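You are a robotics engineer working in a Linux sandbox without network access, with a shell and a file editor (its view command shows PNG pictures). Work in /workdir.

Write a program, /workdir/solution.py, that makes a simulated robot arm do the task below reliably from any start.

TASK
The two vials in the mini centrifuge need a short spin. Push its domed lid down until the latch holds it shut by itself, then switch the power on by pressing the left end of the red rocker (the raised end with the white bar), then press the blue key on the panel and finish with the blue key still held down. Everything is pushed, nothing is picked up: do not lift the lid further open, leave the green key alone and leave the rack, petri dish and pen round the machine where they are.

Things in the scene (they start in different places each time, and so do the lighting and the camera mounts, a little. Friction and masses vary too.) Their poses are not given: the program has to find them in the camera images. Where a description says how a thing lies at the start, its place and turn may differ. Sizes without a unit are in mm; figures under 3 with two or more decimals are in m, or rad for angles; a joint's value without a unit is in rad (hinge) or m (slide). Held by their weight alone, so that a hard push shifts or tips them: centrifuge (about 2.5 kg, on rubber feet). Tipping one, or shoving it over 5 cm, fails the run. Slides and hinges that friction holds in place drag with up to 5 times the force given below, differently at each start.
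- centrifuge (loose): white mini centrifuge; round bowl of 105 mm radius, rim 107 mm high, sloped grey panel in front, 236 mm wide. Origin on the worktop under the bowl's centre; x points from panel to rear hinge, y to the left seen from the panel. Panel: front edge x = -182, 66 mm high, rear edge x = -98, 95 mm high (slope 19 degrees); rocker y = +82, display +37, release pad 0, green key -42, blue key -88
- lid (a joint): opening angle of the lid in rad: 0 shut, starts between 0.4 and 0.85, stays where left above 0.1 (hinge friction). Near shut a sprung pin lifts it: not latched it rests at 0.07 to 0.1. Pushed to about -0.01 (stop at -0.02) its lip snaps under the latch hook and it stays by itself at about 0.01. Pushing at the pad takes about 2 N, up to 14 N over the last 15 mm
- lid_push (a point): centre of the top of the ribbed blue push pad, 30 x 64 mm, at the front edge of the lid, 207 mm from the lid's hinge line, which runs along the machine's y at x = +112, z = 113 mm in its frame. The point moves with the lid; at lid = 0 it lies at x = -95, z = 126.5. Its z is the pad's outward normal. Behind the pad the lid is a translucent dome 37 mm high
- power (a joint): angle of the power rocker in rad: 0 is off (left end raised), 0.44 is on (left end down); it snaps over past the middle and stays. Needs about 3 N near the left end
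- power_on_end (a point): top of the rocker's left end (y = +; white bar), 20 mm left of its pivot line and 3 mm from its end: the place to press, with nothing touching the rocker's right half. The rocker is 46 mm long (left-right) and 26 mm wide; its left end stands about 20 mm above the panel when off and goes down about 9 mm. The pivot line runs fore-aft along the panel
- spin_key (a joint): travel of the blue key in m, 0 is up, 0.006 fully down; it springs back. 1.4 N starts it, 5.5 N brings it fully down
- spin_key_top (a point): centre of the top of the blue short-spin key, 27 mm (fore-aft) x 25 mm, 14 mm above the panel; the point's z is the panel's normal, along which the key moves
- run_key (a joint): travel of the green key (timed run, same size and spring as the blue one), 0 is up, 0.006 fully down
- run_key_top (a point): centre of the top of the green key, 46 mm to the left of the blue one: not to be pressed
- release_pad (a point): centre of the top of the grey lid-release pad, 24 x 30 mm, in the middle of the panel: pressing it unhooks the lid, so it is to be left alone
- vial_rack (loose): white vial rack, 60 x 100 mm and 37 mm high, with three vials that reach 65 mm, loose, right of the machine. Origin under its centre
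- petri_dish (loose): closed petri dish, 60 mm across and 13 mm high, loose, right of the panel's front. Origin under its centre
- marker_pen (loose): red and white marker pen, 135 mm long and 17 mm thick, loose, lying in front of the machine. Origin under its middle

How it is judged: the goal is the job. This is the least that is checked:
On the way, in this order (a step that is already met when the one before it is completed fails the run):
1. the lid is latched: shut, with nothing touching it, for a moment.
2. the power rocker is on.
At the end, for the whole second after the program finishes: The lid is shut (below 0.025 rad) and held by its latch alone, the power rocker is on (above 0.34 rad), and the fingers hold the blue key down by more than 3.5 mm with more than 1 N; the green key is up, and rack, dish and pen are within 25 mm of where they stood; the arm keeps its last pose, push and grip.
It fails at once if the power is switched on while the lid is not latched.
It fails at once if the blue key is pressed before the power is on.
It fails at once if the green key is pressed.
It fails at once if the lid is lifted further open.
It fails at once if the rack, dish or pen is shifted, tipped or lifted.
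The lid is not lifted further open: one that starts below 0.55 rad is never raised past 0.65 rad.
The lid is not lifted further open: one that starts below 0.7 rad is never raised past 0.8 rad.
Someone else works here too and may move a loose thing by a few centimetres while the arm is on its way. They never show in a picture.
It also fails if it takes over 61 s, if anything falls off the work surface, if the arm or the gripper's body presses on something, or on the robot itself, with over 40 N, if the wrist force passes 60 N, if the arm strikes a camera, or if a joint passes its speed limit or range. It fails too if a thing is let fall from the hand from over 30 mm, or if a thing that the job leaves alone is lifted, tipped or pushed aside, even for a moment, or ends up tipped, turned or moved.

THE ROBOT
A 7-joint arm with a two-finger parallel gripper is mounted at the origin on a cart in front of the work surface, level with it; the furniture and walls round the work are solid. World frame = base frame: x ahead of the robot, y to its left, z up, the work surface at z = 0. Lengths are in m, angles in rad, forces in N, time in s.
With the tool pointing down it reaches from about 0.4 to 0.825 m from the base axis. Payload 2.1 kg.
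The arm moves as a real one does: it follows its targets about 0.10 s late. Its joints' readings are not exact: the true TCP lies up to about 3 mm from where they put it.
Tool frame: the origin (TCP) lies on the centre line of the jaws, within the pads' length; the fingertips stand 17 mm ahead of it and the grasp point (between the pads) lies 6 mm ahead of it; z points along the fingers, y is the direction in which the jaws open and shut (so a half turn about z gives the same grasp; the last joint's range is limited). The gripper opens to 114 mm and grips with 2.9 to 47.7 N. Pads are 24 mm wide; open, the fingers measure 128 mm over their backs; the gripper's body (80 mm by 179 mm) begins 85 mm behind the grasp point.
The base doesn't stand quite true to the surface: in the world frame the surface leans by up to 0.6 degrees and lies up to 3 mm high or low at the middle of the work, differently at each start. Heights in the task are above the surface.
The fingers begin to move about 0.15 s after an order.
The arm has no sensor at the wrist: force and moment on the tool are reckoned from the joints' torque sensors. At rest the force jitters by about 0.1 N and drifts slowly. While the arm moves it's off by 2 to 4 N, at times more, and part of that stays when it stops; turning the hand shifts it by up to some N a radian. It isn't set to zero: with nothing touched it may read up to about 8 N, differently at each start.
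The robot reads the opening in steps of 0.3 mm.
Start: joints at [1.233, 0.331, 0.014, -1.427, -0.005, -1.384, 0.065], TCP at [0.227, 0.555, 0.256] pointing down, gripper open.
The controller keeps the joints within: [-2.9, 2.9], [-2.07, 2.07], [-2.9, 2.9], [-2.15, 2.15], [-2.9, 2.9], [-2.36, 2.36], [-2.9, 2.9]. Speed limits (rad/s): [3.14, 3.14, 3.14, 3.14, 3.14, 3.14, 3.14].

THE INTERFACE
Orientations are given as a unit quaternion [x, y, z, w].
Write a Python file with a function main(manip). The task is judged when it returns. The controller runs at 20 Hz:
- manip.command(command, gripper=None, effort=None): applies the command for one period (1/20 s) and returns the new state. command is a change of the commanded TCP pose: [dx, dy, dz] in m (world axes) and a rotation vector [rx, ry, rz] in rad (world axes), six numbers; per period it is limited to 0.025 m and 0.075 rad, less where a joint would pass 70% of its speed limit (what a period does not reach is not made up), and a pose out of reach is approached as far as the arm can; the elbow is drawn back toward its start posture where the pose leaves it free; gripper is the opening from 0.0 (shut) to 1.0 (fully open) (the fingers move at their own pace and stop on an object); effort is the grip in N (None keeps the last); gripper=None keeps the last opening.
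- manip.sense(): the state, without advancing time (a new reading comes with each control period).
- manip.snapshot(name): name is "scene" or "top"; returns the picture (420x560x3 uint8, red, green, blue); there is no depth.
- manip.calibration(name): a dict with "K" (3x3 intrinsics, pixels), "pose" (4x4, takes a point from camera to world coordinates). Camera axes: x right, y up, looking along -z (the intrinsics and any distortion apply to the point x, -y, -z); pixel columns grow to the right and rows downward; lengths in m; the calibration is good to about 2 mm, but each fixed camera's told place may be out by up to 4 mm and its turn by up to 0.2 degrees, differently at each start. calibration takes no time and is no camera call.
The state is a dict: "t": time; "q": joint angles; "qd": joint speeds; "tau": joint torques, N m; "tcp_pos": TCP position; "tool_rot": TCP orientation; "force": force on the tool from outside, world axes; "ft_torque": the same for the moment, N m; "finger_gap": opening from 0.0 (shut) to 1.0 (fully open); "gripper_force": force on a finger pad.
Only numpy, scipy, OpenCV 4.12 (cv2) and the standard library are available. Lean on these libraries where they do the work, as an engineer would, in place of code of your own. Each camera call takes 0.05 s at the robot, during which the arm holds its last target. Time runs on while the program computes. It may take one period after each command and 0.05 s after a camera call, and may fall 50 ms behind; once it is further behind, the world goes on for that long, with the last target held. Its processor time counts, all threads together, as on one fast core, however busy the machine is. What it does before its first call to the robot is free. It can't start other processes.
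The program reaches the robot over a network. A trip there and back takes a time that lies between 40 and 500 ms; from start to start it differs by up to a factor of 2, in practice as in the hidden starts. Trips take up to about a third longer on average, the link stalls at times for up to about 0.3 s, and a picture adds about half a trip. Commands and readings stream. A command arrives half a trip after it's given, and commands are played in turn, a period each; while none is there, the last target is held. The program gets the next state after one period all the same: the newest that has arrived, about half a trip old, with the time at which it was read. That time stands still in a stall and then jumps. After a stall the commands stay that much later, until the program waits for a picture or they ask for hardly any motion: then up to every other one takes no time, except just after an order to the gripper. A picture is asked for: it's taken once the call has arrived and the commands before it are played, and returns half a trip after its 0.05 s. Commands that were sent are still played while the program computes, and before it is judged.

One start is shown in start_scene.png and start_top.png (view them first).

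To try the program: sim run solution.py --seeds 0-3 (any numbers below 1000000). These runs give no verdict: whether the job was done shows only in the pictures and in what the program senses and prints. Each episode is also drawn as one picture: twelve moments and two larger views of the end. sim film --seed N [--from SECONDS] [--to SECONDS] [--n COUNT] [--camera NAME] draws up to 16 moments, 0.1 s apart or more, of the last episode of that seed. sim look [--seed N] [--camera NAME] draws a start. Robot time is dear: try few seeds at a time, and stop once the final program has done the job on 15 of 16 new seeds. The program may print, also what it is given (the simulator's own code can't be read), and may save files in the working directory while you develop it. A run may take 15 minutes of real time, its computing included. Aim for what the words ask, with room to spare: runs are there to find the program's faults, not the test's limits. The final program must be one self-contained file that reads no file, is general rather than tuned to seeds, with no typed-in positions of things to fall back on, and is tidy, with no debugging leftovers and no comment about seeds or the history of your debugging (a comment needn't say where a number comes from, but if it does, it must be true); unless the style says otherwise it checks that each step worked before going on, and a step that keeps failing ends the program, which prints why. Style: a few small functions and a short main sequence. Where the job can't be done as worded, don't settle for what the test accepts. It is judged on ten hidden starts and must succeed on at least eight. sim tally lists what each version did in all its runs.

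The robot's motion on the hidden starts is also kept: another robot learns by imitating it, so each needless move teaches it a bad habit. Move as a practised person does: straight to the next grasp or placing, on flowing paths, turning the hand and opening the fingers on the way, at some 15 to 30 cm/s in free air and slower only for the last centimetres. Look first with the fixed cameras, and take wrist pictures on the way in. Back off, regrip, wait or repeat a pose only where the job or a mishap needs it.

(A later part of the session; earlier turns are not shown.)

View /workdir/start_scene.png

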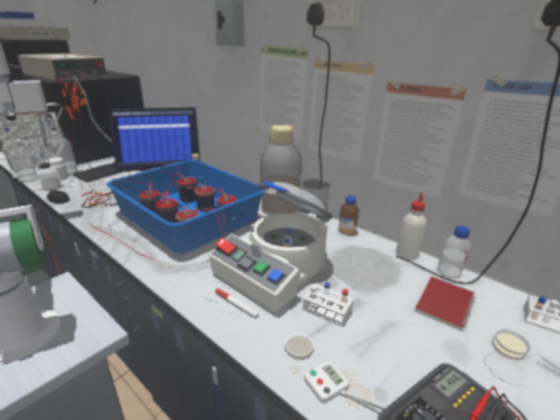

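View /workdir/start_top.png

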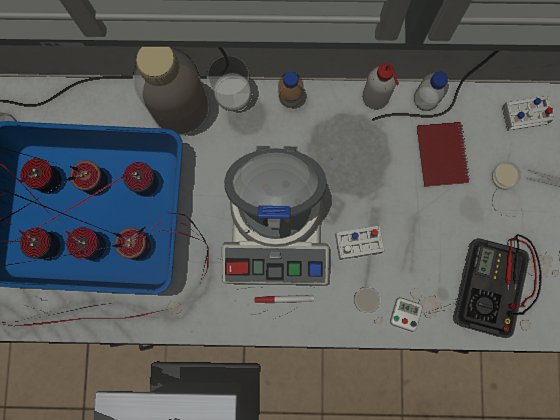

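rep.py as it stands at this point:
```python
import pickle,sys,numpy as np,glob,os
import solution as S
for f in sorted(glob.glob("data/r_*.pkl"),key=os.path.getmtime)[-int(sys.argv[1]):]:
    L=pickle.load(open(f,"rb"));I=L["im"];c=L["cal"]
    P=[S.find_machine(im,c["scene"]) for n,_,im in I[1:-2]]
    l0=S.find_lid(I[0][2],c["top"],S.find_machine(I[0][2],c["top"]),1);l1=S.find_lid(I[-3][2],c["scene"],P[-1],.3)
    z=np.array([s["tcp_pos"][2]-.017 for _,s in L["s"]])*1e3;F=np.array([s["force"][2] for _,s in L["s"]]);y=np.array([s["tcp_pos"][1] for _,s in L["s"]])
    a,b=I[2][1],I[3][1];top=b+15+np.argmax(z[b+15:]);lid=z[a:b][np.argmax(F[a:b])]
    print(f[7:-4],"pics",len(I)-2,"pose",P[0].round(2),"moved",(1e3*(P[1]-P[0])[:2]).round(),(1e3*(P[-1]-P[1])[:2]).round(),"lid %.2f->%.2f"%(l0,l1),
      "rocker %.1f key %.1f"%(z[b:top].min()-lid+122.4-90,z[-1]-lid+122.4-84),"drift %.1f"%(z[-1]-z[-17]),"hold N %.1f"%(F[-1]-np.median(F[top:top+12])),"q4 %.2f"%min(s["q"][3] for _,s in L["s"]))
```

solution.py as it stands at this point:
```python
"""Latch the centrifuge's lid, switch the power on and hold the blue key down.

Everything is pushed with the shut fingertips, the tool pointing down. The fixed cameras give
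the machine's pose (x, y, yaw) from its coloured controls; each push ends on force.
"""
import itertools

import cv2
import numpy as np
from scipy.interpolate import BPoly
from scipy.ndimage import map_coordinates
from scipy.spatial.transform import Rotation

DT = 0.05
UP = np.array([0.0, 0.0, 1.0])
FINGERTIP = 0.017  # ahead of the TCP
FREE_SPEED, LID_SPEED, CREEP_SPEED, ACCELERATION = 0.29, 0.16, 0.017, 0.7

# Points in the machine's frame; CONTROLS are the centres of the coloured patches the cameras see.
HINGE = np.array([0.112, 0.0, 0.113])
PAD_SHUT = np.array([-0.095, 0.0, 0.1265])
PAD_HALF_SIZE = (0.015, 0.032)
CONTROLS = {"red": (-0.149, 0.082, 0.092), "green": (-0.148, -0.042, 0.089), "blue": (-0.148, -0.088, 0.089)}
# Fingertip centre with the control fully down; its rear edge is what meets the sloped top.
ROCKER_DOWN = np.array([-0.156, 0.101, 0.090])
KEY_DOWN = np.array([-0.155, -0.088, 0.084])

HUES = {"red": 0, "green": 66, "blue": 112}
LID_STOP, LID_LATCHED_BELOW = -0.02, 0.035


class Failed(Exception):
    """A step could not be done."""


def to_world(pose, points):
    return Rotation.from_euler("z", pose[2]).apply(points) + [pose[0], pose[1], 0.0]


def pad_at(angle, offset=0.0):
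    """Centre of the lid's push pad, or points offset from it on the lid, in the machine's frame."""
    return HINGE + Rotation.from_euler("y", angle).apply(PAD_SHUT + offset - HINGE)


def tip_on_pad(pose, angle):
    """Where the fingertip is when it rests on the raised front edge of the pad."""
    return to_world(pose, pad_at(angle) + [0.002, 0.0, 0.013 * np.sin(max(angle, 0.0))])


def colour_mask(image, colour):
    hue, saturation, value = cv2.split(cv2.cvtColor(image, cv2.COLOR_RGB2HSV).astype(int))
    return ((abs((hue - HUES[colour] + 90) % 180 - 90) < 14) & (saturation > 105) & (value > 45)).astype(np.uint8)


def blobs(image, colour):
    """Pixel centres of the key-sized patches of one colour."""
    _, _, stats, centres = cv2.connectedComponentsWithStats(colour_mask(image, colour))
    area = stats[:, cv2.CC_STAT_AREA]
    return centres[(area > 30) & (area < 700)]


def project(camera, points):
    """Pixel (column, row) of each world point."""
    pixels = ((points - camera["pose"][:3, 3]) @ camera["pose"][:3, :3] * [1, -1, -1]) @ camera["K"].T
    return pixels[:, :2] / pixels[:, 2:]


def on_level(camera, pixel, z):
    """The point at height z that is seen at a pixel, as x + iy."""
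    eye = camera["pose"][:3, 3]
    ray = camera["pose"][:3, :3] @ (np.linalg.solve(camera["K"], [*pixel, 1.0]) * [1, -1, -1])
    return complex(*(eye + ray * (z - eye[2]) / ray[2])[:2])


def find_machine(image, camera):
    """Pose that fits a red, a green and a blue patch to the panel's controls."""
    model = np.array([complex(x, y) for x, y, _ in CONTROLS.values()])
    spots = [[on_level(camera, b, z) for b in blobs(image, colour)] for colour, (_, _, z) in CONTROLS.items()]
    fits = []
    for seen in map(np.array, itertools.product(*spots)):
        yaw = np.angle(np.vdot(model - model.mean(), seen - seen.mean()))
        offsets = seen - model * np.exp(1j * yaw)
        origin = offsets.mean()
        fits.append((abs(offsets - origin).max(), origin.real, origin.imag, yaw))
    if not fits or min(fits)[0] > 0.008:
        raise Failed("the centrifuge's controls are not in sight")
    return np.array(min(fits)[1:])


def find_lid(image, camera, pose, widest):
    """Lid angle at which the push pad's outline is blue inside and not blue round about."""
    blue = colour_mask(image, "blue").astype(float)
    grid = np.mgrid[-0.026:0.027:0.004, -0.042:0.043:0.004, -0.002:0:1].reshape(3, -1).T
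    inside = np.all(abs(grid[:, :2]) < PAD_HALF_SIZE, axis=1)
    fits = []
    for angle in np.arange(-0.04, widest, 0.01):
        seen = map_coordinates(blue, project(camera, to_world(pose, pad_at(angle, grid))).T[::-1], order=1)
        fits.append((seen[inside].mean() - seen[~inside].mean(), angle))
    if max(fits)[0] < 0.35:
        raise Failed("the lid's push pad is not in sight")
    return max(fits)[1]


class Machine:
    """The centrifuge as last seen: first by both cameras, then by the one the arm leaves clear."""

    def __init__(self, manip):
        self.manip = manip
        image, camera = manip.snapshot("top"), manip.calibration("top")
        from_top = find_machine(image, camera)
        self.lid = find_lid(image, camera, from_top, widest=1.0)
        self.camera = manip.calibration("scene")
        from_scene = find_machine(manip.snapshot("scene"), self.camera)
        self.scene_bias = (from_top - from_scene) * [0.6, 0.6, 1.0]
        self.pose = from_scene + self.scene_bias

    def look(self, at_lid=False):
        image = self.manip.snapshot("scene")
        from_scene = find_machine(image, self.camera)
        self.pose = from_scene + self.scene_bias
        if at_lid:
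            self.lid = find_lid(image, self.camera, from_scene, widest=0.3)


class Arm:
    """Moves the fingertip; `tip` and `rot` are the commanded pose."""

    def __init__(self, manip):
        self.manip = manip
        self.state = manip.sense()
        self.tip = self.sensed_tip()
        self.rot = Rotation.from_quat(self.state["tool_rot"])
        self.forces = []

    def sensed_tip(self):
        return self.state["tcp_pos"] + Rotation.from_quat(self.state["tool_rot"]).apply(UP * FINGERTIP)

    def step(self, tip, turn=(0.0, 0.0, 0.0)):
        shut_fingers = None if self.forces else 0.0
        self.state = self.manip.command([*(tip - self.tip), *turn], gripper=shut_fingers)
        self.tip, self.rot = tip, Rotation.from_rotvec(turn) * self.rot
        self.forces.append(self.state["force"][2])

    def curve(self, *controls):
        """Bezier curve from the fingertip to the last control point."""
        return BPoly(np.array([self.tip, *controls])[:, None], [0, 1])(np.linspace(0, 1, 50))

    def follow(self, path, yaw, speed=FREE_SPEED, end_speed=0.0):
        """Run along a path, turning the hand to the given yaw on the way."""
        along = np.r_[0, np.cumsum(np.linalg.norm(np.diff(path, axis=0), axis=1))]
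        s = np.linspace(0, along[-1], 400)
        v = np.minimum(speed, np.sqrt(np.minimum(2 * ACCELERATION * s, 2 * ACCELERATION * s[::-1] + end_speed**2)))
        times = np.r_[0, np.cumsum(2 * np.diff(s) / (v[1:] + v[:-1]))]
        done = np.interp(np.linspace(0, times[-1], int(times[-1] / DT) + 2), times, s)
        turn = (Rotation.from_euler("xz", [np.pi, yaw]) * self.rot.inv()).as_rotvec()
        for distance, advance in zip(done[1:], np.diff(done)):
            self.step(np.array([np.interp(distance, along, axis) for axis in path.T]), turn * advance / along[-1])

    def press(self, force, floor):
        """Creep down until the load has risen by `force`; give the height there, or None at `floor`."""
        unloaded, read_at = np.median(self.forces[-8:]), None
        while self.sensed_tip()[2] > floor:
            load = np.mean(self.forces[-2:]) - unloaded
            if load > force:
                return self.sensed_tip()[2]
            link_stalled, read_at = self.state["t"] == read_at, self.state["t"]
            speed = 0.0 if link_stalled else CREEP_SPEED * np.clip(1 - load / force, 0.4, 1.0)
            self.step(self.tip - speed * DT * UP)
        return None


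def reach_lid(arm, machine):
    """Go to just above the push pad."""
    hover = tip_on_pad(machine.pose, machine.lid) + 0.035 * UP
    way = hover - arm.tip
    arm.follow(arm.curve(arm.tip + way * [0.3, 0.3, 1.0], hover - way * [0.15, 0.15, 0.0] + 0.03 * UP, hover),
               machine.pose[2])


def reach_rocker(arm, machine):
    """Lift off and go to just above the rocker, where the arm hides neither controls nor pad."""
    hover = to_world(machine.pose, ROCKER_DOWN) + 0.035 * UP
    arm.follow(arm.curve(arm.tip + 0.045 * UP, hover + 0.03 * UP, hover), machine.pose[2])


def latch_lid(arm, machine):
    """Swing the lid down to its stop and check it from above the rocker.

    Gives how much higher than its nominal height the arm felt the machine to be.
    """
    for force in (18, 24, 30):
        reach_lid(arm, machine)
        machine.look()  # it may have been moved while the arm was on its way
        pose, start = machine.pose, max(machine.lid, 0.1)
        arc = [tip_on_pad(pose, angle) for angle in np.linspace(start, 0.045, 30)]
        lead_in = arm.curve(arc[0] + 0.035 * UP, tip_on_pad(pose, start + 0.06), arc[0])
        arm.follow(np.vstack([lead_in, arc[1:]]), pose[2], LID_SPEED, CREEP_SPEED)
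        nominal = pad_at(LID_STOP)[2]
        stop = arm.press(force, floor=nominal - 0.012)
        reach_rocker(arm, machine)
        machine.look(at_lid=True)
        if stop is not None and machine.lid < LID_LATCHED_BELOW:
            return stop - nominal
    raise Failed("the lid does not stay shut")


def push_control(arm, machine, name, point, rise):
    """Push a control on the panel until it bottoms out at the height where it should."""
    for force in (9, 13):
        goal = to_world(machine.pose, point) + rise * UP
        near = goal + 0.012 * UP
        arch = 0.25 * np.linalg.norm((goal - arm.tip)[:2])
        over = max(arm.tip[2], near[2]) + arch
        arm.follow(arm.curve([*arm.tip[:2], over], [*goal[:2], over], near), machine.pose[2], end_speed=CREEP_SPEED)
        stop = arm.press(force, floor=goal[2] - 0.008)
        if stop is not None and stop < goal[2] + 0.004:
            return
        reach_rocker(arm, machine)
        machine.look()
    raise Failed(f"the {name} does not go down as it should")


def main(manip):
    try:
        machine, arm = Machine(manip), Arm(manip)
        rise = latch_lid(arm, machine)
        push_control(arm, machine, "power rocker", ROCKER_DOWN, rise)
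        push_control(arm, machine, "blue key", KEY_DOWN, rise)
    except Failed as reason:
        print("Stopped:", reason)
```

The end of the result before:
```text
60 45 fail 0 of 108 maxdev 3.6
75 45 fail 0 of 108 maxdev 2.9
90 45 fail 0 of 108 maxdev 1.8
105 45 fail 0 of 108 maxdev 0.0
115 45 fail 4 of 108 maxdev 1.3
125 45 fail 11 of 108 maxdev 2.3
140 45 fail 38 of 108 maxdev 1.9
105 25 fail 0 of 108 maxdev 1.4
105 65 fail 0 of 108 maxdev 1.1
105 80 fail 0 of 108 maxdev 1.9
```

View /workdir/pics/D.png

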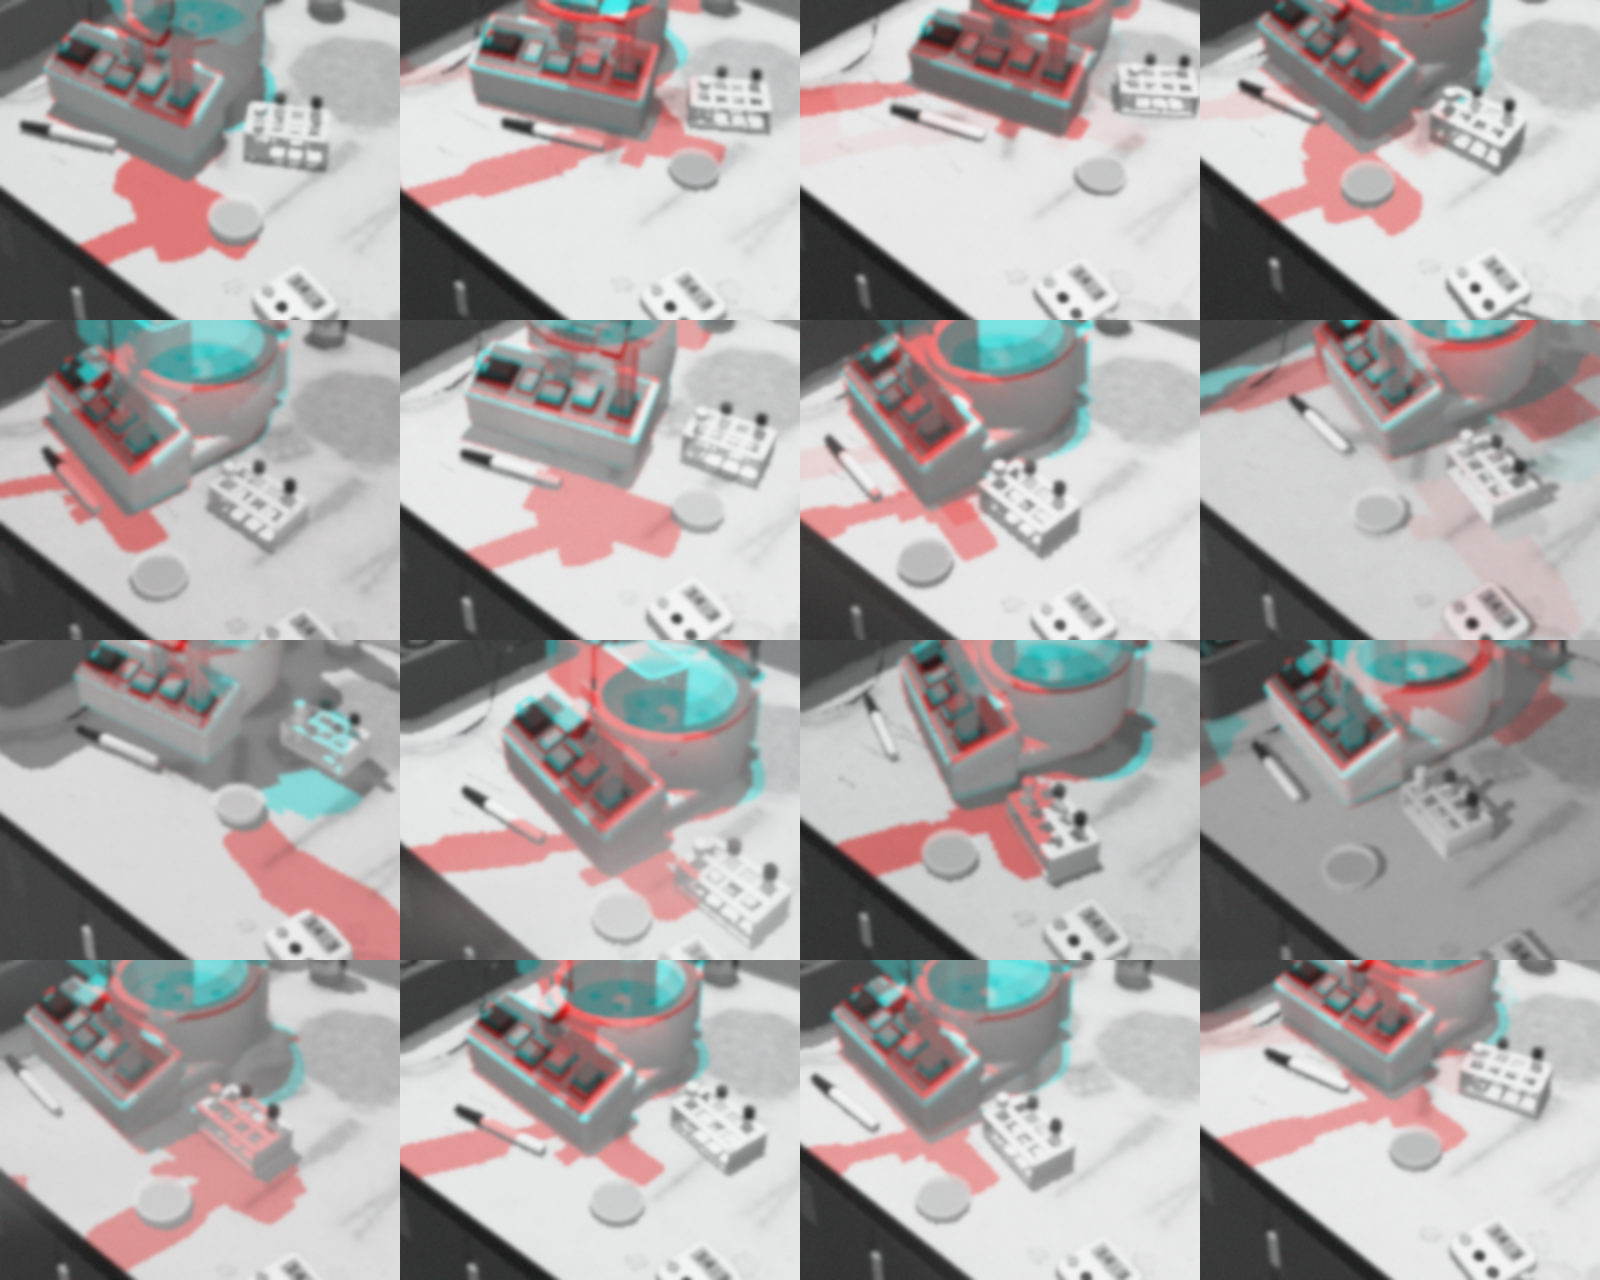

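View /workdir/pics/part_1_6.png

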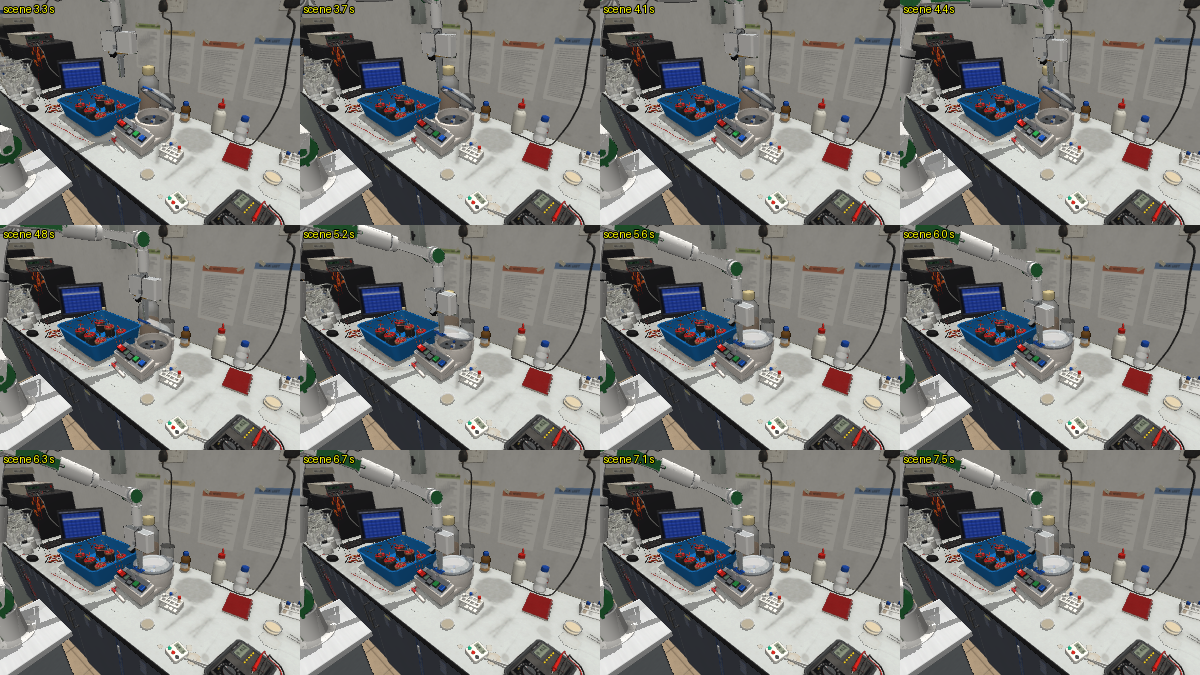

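```bash
cd /workdir; cat > tilt.py <<'E'
import pickle,numpy as np,glob,os,cv2,sys
import solution as S
fs=sorted(glob.glob("data/r_*.pkl"),key=os.path.getmtime)[-int(sys.argv[1]):]
T=[]
for f in fs:
    L=pickle.load(open(f,"rb"));c=L["cal"]["scene"];a=L["im"][-3][2];b=L["im"][-2][2];p=S.find_machine(a,c)
    pts=S.project(c,S.to_world(p,[[-.182,-.118,.066],[-.182,-.118,.01],[-.182,.118,.066],[.05,-.095,.11],[.11,-.04,.11]])).astype(np.float32)
    g=lambda x:cv2.cvtColor(x,cv2.COLOR_RGB2GRAY)
    q,st,e=cv2.calcOpticalFlowPyrLK(g(a),g(b),pts,None,winSize=(13,13),maxLevel=0)
    F=[s["force"][2] for _,s in L["s"]]
    print(f[7:-4],"px down: frontR top, frontR foot, frontL, rear side, hinge",(q-pts)[:,1].round(1),"F %.1f"%(F[-1]-np.median(F[-70:-50])))
    T.append(cv2.resize(np.dstack([g(a),g(b),g(b)])[190:330,200:360],None,fx=4,fy=4,interpolation=cv2.INTER_CUBIC))
cv2.imwrite("pics/D.png",np.vstack([np.hstack(T[i:i+3]) for i in (0,3)])[...,::-1])
E
python3 tilt.py 24
```

View /workdir/pics/D.png

```text
0.3298_-0.2717 px down: frontR top, frontR foot, frontL, rear side, hinge [ 2.5 26.6  2.1 -1.1 -0.3] F 9.6
0.3332_-0.2662 px down: frontR top, frontR foot, frontL, rear side, hinge [ 0.   0.   0.1 -0.  -0. ] F 1.8
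0.3238_-0.2686 px down: frontR top, frontR foot, frontL, rear side, hinge [  3.4   0.7  -1.8  -0.1 -15.4] F 16.6
0.3276_-0.2471 px down: frontR top, frontR foot, frontL, rear side, hinge [-45.1   5.8  -2.8  -0.9  -1.6] F 14.3
0.3462_-0.2639 px down: frontR top, frontR foot, frontL, rear side, hinge [ 7.9  6.8 -1.4 -1.7 -3.3] F 20.1
0.3299_-0.2563 px down: frontR top, frontR foot, frontL, rear side, hinge [ -0.1  20.7   4.4 -48.9  12.5] F 7.6
0.3429_-0.2567 px down: frontR top, frontR foot, frontL, rear side, hinge [-19.2   8.   -1.3  -0.5  -0.5] F 19.7
0.3522_-0.2707 px down: frontR top, frontR foot, frontL, rear side, hinge [-8.2 41.3  0.5  0.1  0.6] F 17.5
0.3270_-0.2710 px down: frontR top, frontR foot, frontL, rear side, hinge [-18.1   8.1  -2.6  19.3  -4.8] F 15.9
0.3142_-0.2390 px down: frontR top, frontR foot, frontL, rear side, hinge [  3.4   1.3  15.8 -25.4  15. ] F 18.9
0.3239_-0.2493 px down: frontR top, frontR foot, frontL, rear side, hinge [-13.5  27.   -2.1  -0.6  -1.6] F 16.9
0.3299_-0.2843 px down: frontR top, frontR foot, frontL, rear side, hinge [-6.  18.9 -0.8 -1.5 -3. ] F 16.1
0.3291_-0.2720 px down: frontR top, frontR foot, frontL, rear side, hinge [ 3.6 34.4  0.4 37.6 11.5] F 17.9
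0.3400_-0.2394 px down: frontR top, frontR foot, frontL, rear side, hinge [-17.2   5.5  -1.4  -1.6  -3.1] F 9.8
0.3049_-0.2866 px down: frontR top, frontR foot, frontL, rear side, hinge [ 3.5  1.5  5.6 -1.9 -2.3] F 15.7
0.3428_-0.2775 px down: frontR top, frontR foot, frontL, rear side, hinge [-10.1  21.1   1.3  -0.3  -2.1] F 17.4
0.3121_-0.2682 px down: frontR top, frontR foot, frontL, rear side, hinge [ 4.   1.2  1.9  0.1 -2.7] F 14.7
0.3206_-0.2373 px down: frontR top, frontR foot, frontL, rear side, hinge [-54.2   4.8  -0.3  -1.   -2.2] F 14.8
0.3121_-0.2737 px down: frontR top, frontR foot, frontL, rear side, hinge [ 4.3 16.8  1.2 -1.4 -2. ] F 18.5
0.3544_-0.2614 px down: frontR top, frontR foot, frontL, rear side, hinge [ 3.5  2.   1.9 -1.  -2. ] F 16.0
0.3187_-0.2510 px down: frontR top, frontR foot, frontL, rear side, hinge [  3.7 -42.    0.8  -0.9  -1.4] F 18.3
0.3597_-0.2507 px down: frontR top, frontR foot, frontL, rear side, hinge [-21.9   3.7  -0.1  -0.3  -2.4] F 18.3
0.3378_-0.2605 px down: frontR top, frontR foot, frontL, rear side, hinge [-16.1  10.7   0.9  -1.2  -2. ] F 17.4
0.3272_-0.2543 px down: frontR top, frontR foot, frontL, rear side, hinge [-17.1  15.4   0.9  -0.5  -1.4] F 18.1
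```

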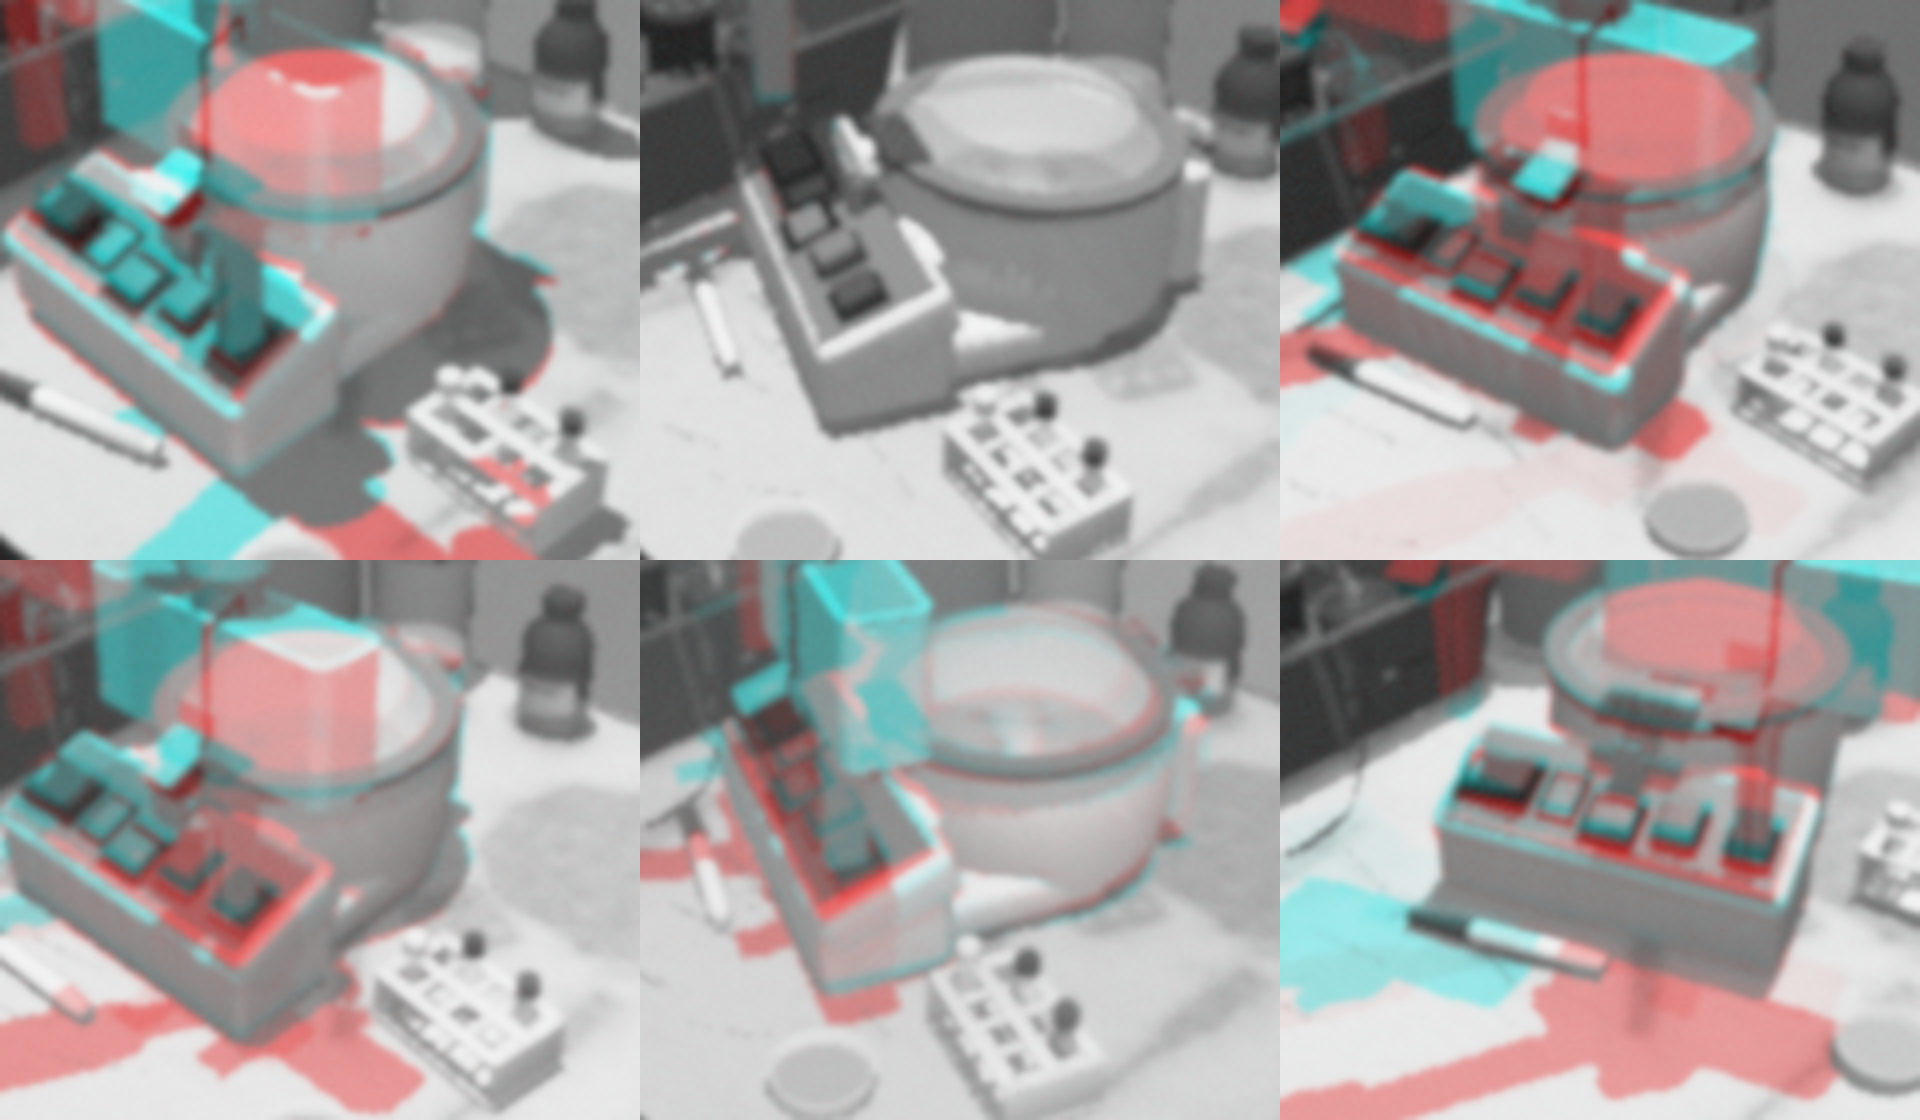

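```bash
cd /workdir; cat > curves.py <<'E'
import pickle,numpy as np,glob,os,cv2,sys
from scipy.spatial.transform import Rotation as R
import solution as S
fs=sorted(glob.glob("data/r_*.pkl"),key=os.path.getmtime)[-int(sys.argv[1]):]
P=[]
for f in fs:
    L=pickle.load(open(f,"rb"));I=L["im"];p=S.find_machine(I[3][2],L["cal"]["scene"])
    z=np.array([s["tcp_pos"][2]-.017 for _,s in L["s"]])*1e3;F=R.from_euler("z",-p[2]).apply([s["force"] for _,s in L["s"]])
    a,b=I[2][1],I[3][1];top=b+15+np.argmax(z[b+15:]);lid=z[a:b][np.argmax(F[a:b,2])];z=z-lid+122.4
    row=[]
    for lo,hi,g in((b,top,90),(top,len(z),84)):
        im=np.full((230,400,3),255,np.uint8);zz=z[lo:hi]-g;k=np.argmin(zz)+1 if g==90 else len(zz);zz=zz[:k];FF=F[lo:hi][:k]
        FF=FF-np.median(FF[(zz>(13 if g==90 else 10))&(zz<22)],0)
        pt=lambda x,y:(int((22-x)*13),int(170-y*8))
        for y in range(-5,25,5):cv2.line(im,pt(22,y),pt(-9,y),(210,)*3 if y else (0,0,0))
        for x in range(-5,25,5):cv2.line(im,pt(x,-8),pt(x,25),(210,)*3 if x else (0,0,0))
        for j,c in enumerate([(0,0,255),(0,160,0),(255,0,0)]):
            q=np.array([pt(x,y) for x,y in zip(zz,FF[:,j])]);cv2.polylines(im,[q],False,c,1+(j==2))
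        cv2.putText(im,f[7:-4]+(" rocker" if g==90 else " key"),(3,14),0,.45,(0,0,0));row.append(im)
    P.append(np.hstack(row))
if len(P)%2:P.append(P[-1]*0)
cv2.imwrite("pics/C.png",np.vstack([np.hstack(P[i:i+2]) for i in range(0,len(P),2)]))
E
python3 curves.py 14
```

View /workdir/pics/C.png

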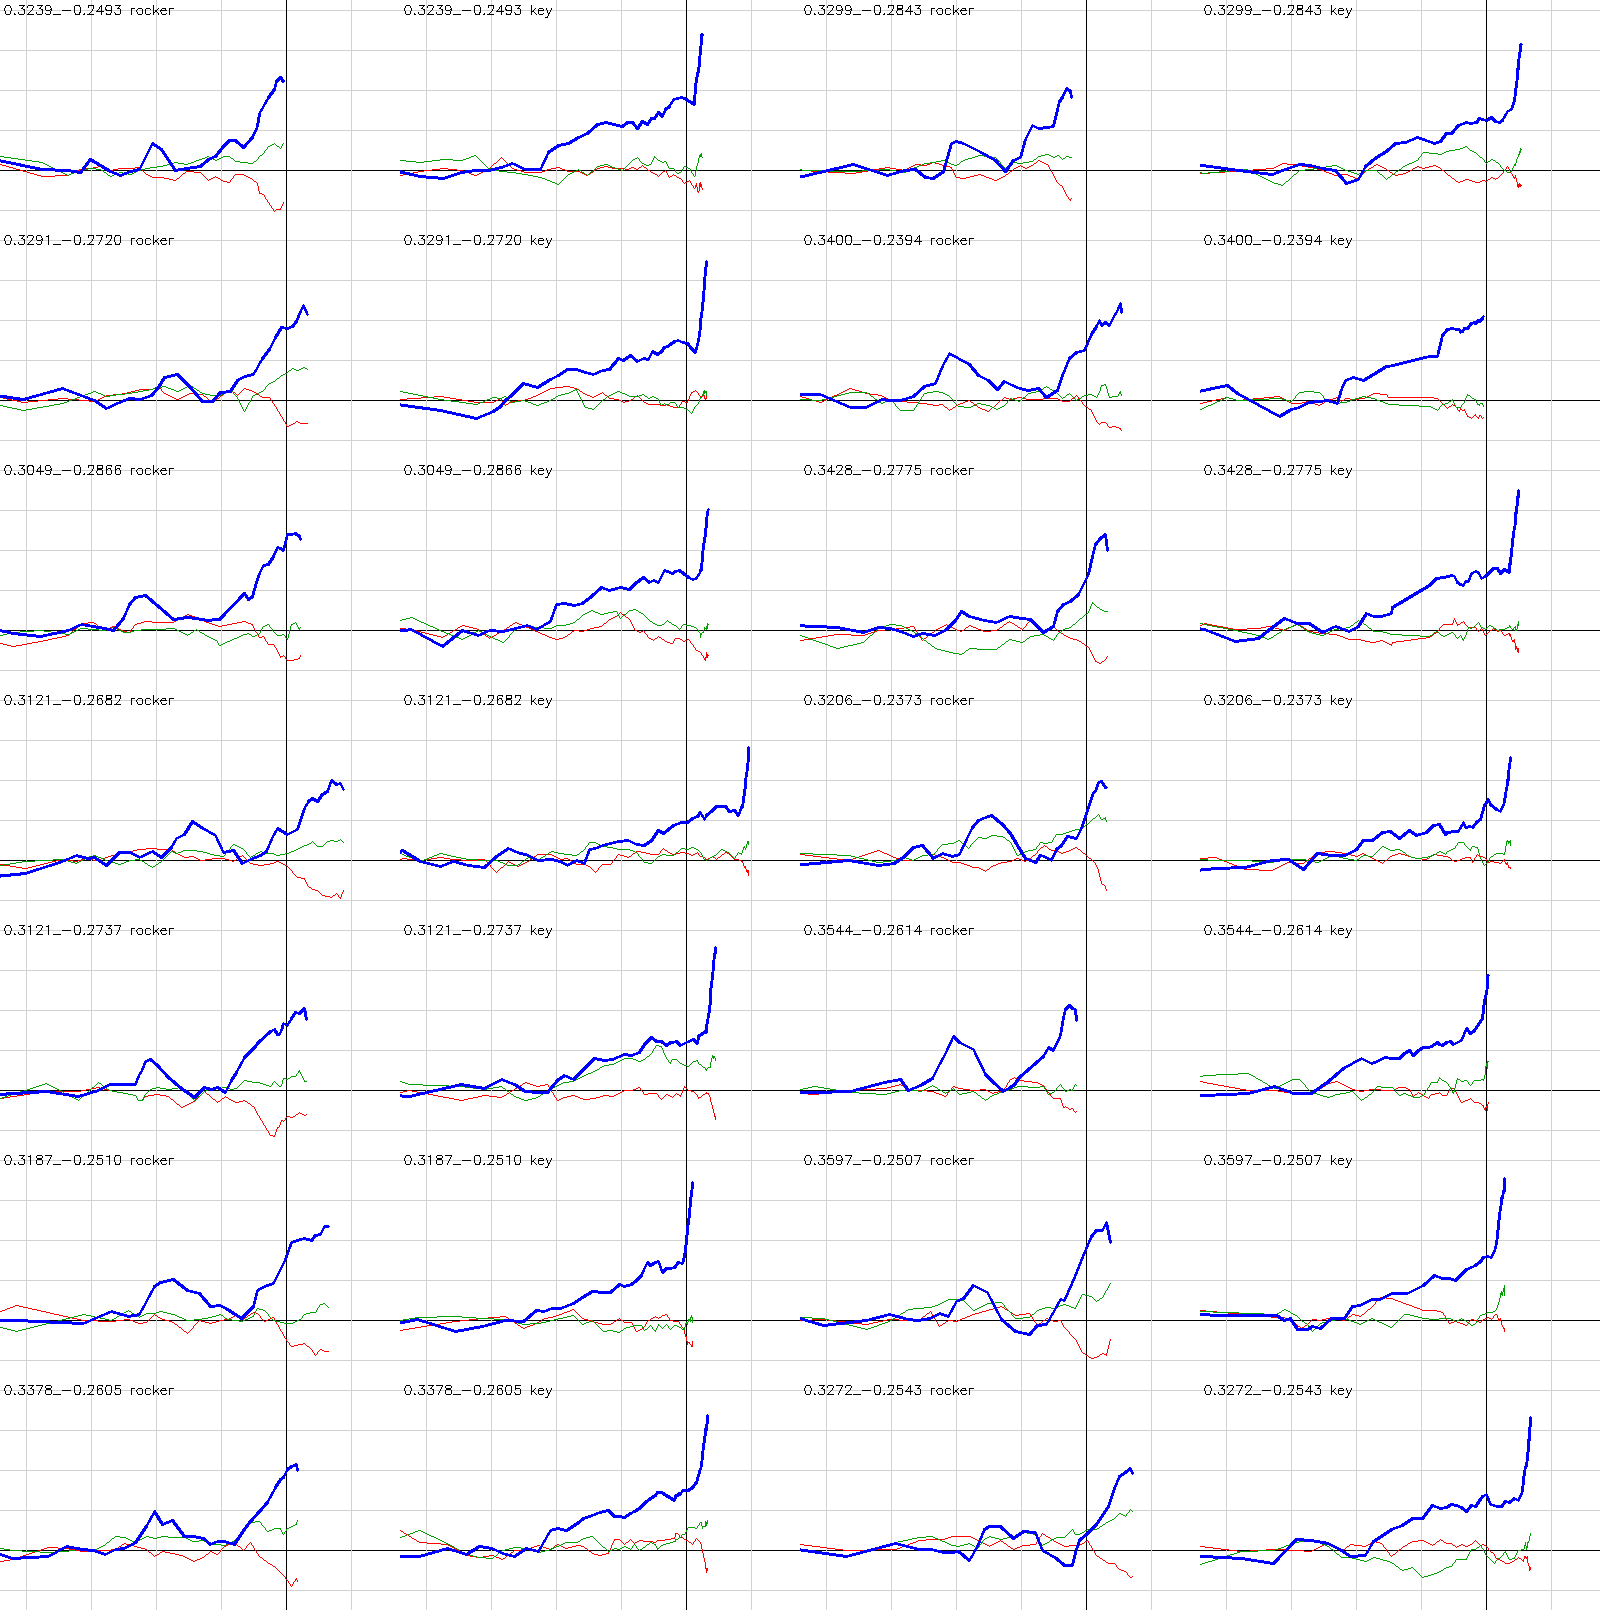

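```bash
cd /workdir; python3 - <<'E'
s=open("solution.py").read()
def r(a,b):
    global s
    assert a in s,a
    s=s.replace(a,b)
r("saturation > 105","saturation > 80")
r("[-0.156, 0.101, 0.090])","[-0.154, 0.101, 0.0935])")
r("KEY_DOWN = np.array([-0.155, -0.088, 0.084])\n",'''KEY_DOWN = np.array([-0.153, -0.088, 0.0885])
# A push straight down on the panel rocks the machine forward, so it is slanted toward the bowl.
PANEL_PUSH = np.array([0.5, 0.0, -0.866])
''')
r("self.forces = []","self.readings = []  # (fingertip height, force)")
r("None if self.forces else","None if self.readings else")
r('self.forces.append(self.state["force"][2])','self.readings.append((self.sensed_tip()[2], self.state["force"]))')
a=s.index("    def press");b=s.index("def reach_lid")
s=s[:a]+'''    def press(self, direction, force, bottom, stroke, slack):
        """Creep on until `force` is felt at most `slack` above the height `bottom`, and give that height.

        The push begins about `stroke` above `bottom`. Gives None if it is blocked early or meets nothing.
        """
        read_at = None
        while True:
            height = self.readings[-1][0]
            before = [f for z, f in self.readings if z > bottom + stroke][-8:]
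            felt = np.mean([f for _, f in self.readings[-2:]], axis=0)
            load = (np.median(before, axis=0) - felt) @ direction
            if load > force and height < bottom + slack:
                return height
            if load > force + 10 or height < bottom - 0.010:
                return None
            link_stalled, read_at = self.state["t"] == read_at, self.state["t"]
            speed = 0.0 if link_stalled else CREEP_SPEED * np.clip(1 - load / force, 0.4, 1.0)
            self.step(self.tip + speed * DT * direction)


'''+s[b:]
r("arm.press(force, floor=nominal - 0.012)","arm.press(-UP, force, nominal, stroke=0.03, slack=0.010)")
a=s.index("def push_control");b=s.index("def main")
s=s[:a]+'''def push_control(arm, machine, name, point, stroke, rise):
    """Push a control on the panel until it bottoms out at the height where it should."""
    for force in (5.5, 8):
        yaw = machine.pose[2]
        direction = Rotation.from_euler("z", yaw).apply(PANEL_PUSH)
        goal = to_world(machine.pose, point) + rise * UP
        near = goal - (stroke + 0.006) * direction
        arch = 0.22 * np.linalg.norm((goal - arm.tip)[:2])
        arm.follow(arm.curve(arm.tip + arch * UP, near - (arch + 0.01) * direction, near), yaw, end_speed=CREEP_SPEED)
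        if arm.press(direction, force, goal[2], stroke, slack=0.003) is not None:
            return
        reach_rocker(arm, machine)
        machine.look()
    raise Failed(f"the {name} does not go down as it should")


'''+s[b:]
r("ROCKER_DOWN, rise)","ROCKER_DOWN, 0.009, rise)");r("KEY_DOWN, rise)","KEY_DOWN, 0.007, rise)")
r("hover = to_world(machine.pose, ROCKER_DOWN) + 0.035 * UP","hover = to_world(machine.pose, ROCKER_DOWN - 0.038 * PANEL_PUSH)")
open("solution.py","w").write(s)
E
sed -i 's/top,90)/top,93.5)/; s/len(z),84)/len(z),88.5)/; s/g==90/g>90/g; s/(13 if g>90 else 10)/(10 if g>90 else 7)/' curves.py; sed -i 's/122.4-90/122.4-93.5/; s/122.4-84/122.4-88.5/' rep.py
sed -i 's/frontR top, frontR foot, frontL, rear side, hinge/rear side, hinge/; s/(q-pts)\[:,1\]/(q-pts)[3:,1]/' tilt.py
cat solution.py wrap.txt > dbg.py; sim run dbg.py --seeds 109-114 | grep -v -e drawn -e printed -e "end force" -e data/; python3 rep.py 6; python3 curves.py 6; python3 tilt.py 6
```

View /workdir/pics/C.png

View /workdir/pics/D.png

```text
seed 109: ran (16.06 s)
  peaks (forces smoothed over 0.04 s; joint_speed as a share of its limit): {'wrist_N': 21.42, 'joint_speed': 0.23}
seed 110: ran (15.76 s)
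  peaks (forces smoothed over 0.04 s; joint_speed as a share of its limit): {'wrist_N': 23.98, 'joint_speed': 0.2}
seed 111: ran (14.97 s)
  peaks (forces smoothed over 0.04 s; joint_speed as a share of its limit): {'wrist_N': 24.91, 'joint_speed': 0.21}
seed 112: ran (14.77 s)
  peaks (forces smoothed over 0.04 s; joint_speed as a share of its limit): {'wrist_N': 30.88, 'joint_speed': 0.23}
seed 113: ran (15.24 s)
  peaks (forces smoothed over 0.04 s; joint_speed as a share of its limit): {'wrist_N': 23.37, 'joint_speed': 0.21}
seed 114: ran (15.07 s)
  peaks (forces smoothed over 0.04 s; joint_speed as a share of its limit): {'wrist_N': 26.5, 'joint_speed': 0.2}
6 run
0.3121_-0.2682 pics 4 pose [ 0.64 -0.18  0.04] moved [-0.  0.] [ 0. -0.] lid 0.51->-0.01 rocker -2.7 key -4.9 drift -1.7 hold N 7.2 q4 -1.90
0.3544_-0.2614 pics 4 pose [ 0.59 -0.22 -0.3 ] moved [-0. -0.] [ 0. -0.] lid 0.70->0.00 rocker -0.7 key -0.7 drift -1.1 hold N 8.7 q4 -1.91
0.3187_-0.2510 pics 4 pose [ 0.57 -0.21 -0.16] moved [-0. -0.] [-0. -0.] lid 0.45->-0.03 rocker -2.0 key -2.5 drift -1.8 hold N 7.3 q4 -2.00
0.3206_-0.2373 pics 4 pose [ 0.57 -0.33 -0.24] moved [-0. -0.] [-0. -0.] lid 0.64->0.01 rocker -2.2 key -3.5 drift -2.4 hold N 9.5 q4 -1.90
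0.3597_-0.2507 pics 4 pose [ 0.59 -0.26 -0.14] moved [-0. -0.] [-0. -0.] lid 0.59->0.01 rocker -1.8 key -3.2 drift -1.6 hold N 6.8 q4 -1.93
0.3272_-0.2543 pics 4 pose [ 0.63 -0.21 -0.09] moved [-0. -0.] [-0.  1.] lid 0.64->0.01 rocker -3.0 key -3.0 drift -1.7 hold N 6.9 q4 -1.90
0.3121_-0.2682 px down: rear side, hinge [ 0.3 -3.5] F 7.9
0.3544_-0.2614 px down: rear side, hinge [-0.5 -1.3] F 8.1
0.3187_-0.2510 px down: rear side, hinge [-0.3 -1.4] F 6.8
0.3206_-0.2373 px down: rear side, hinge [-0.8 -2.6] F 9.3
0.3597_-0.2507 px down: rear side, hinge [-0.8 -3.4] F 7.6
0.3272_-0.2543 px down: rear side, hinge [-0.2 -0.6] F 7.1
```

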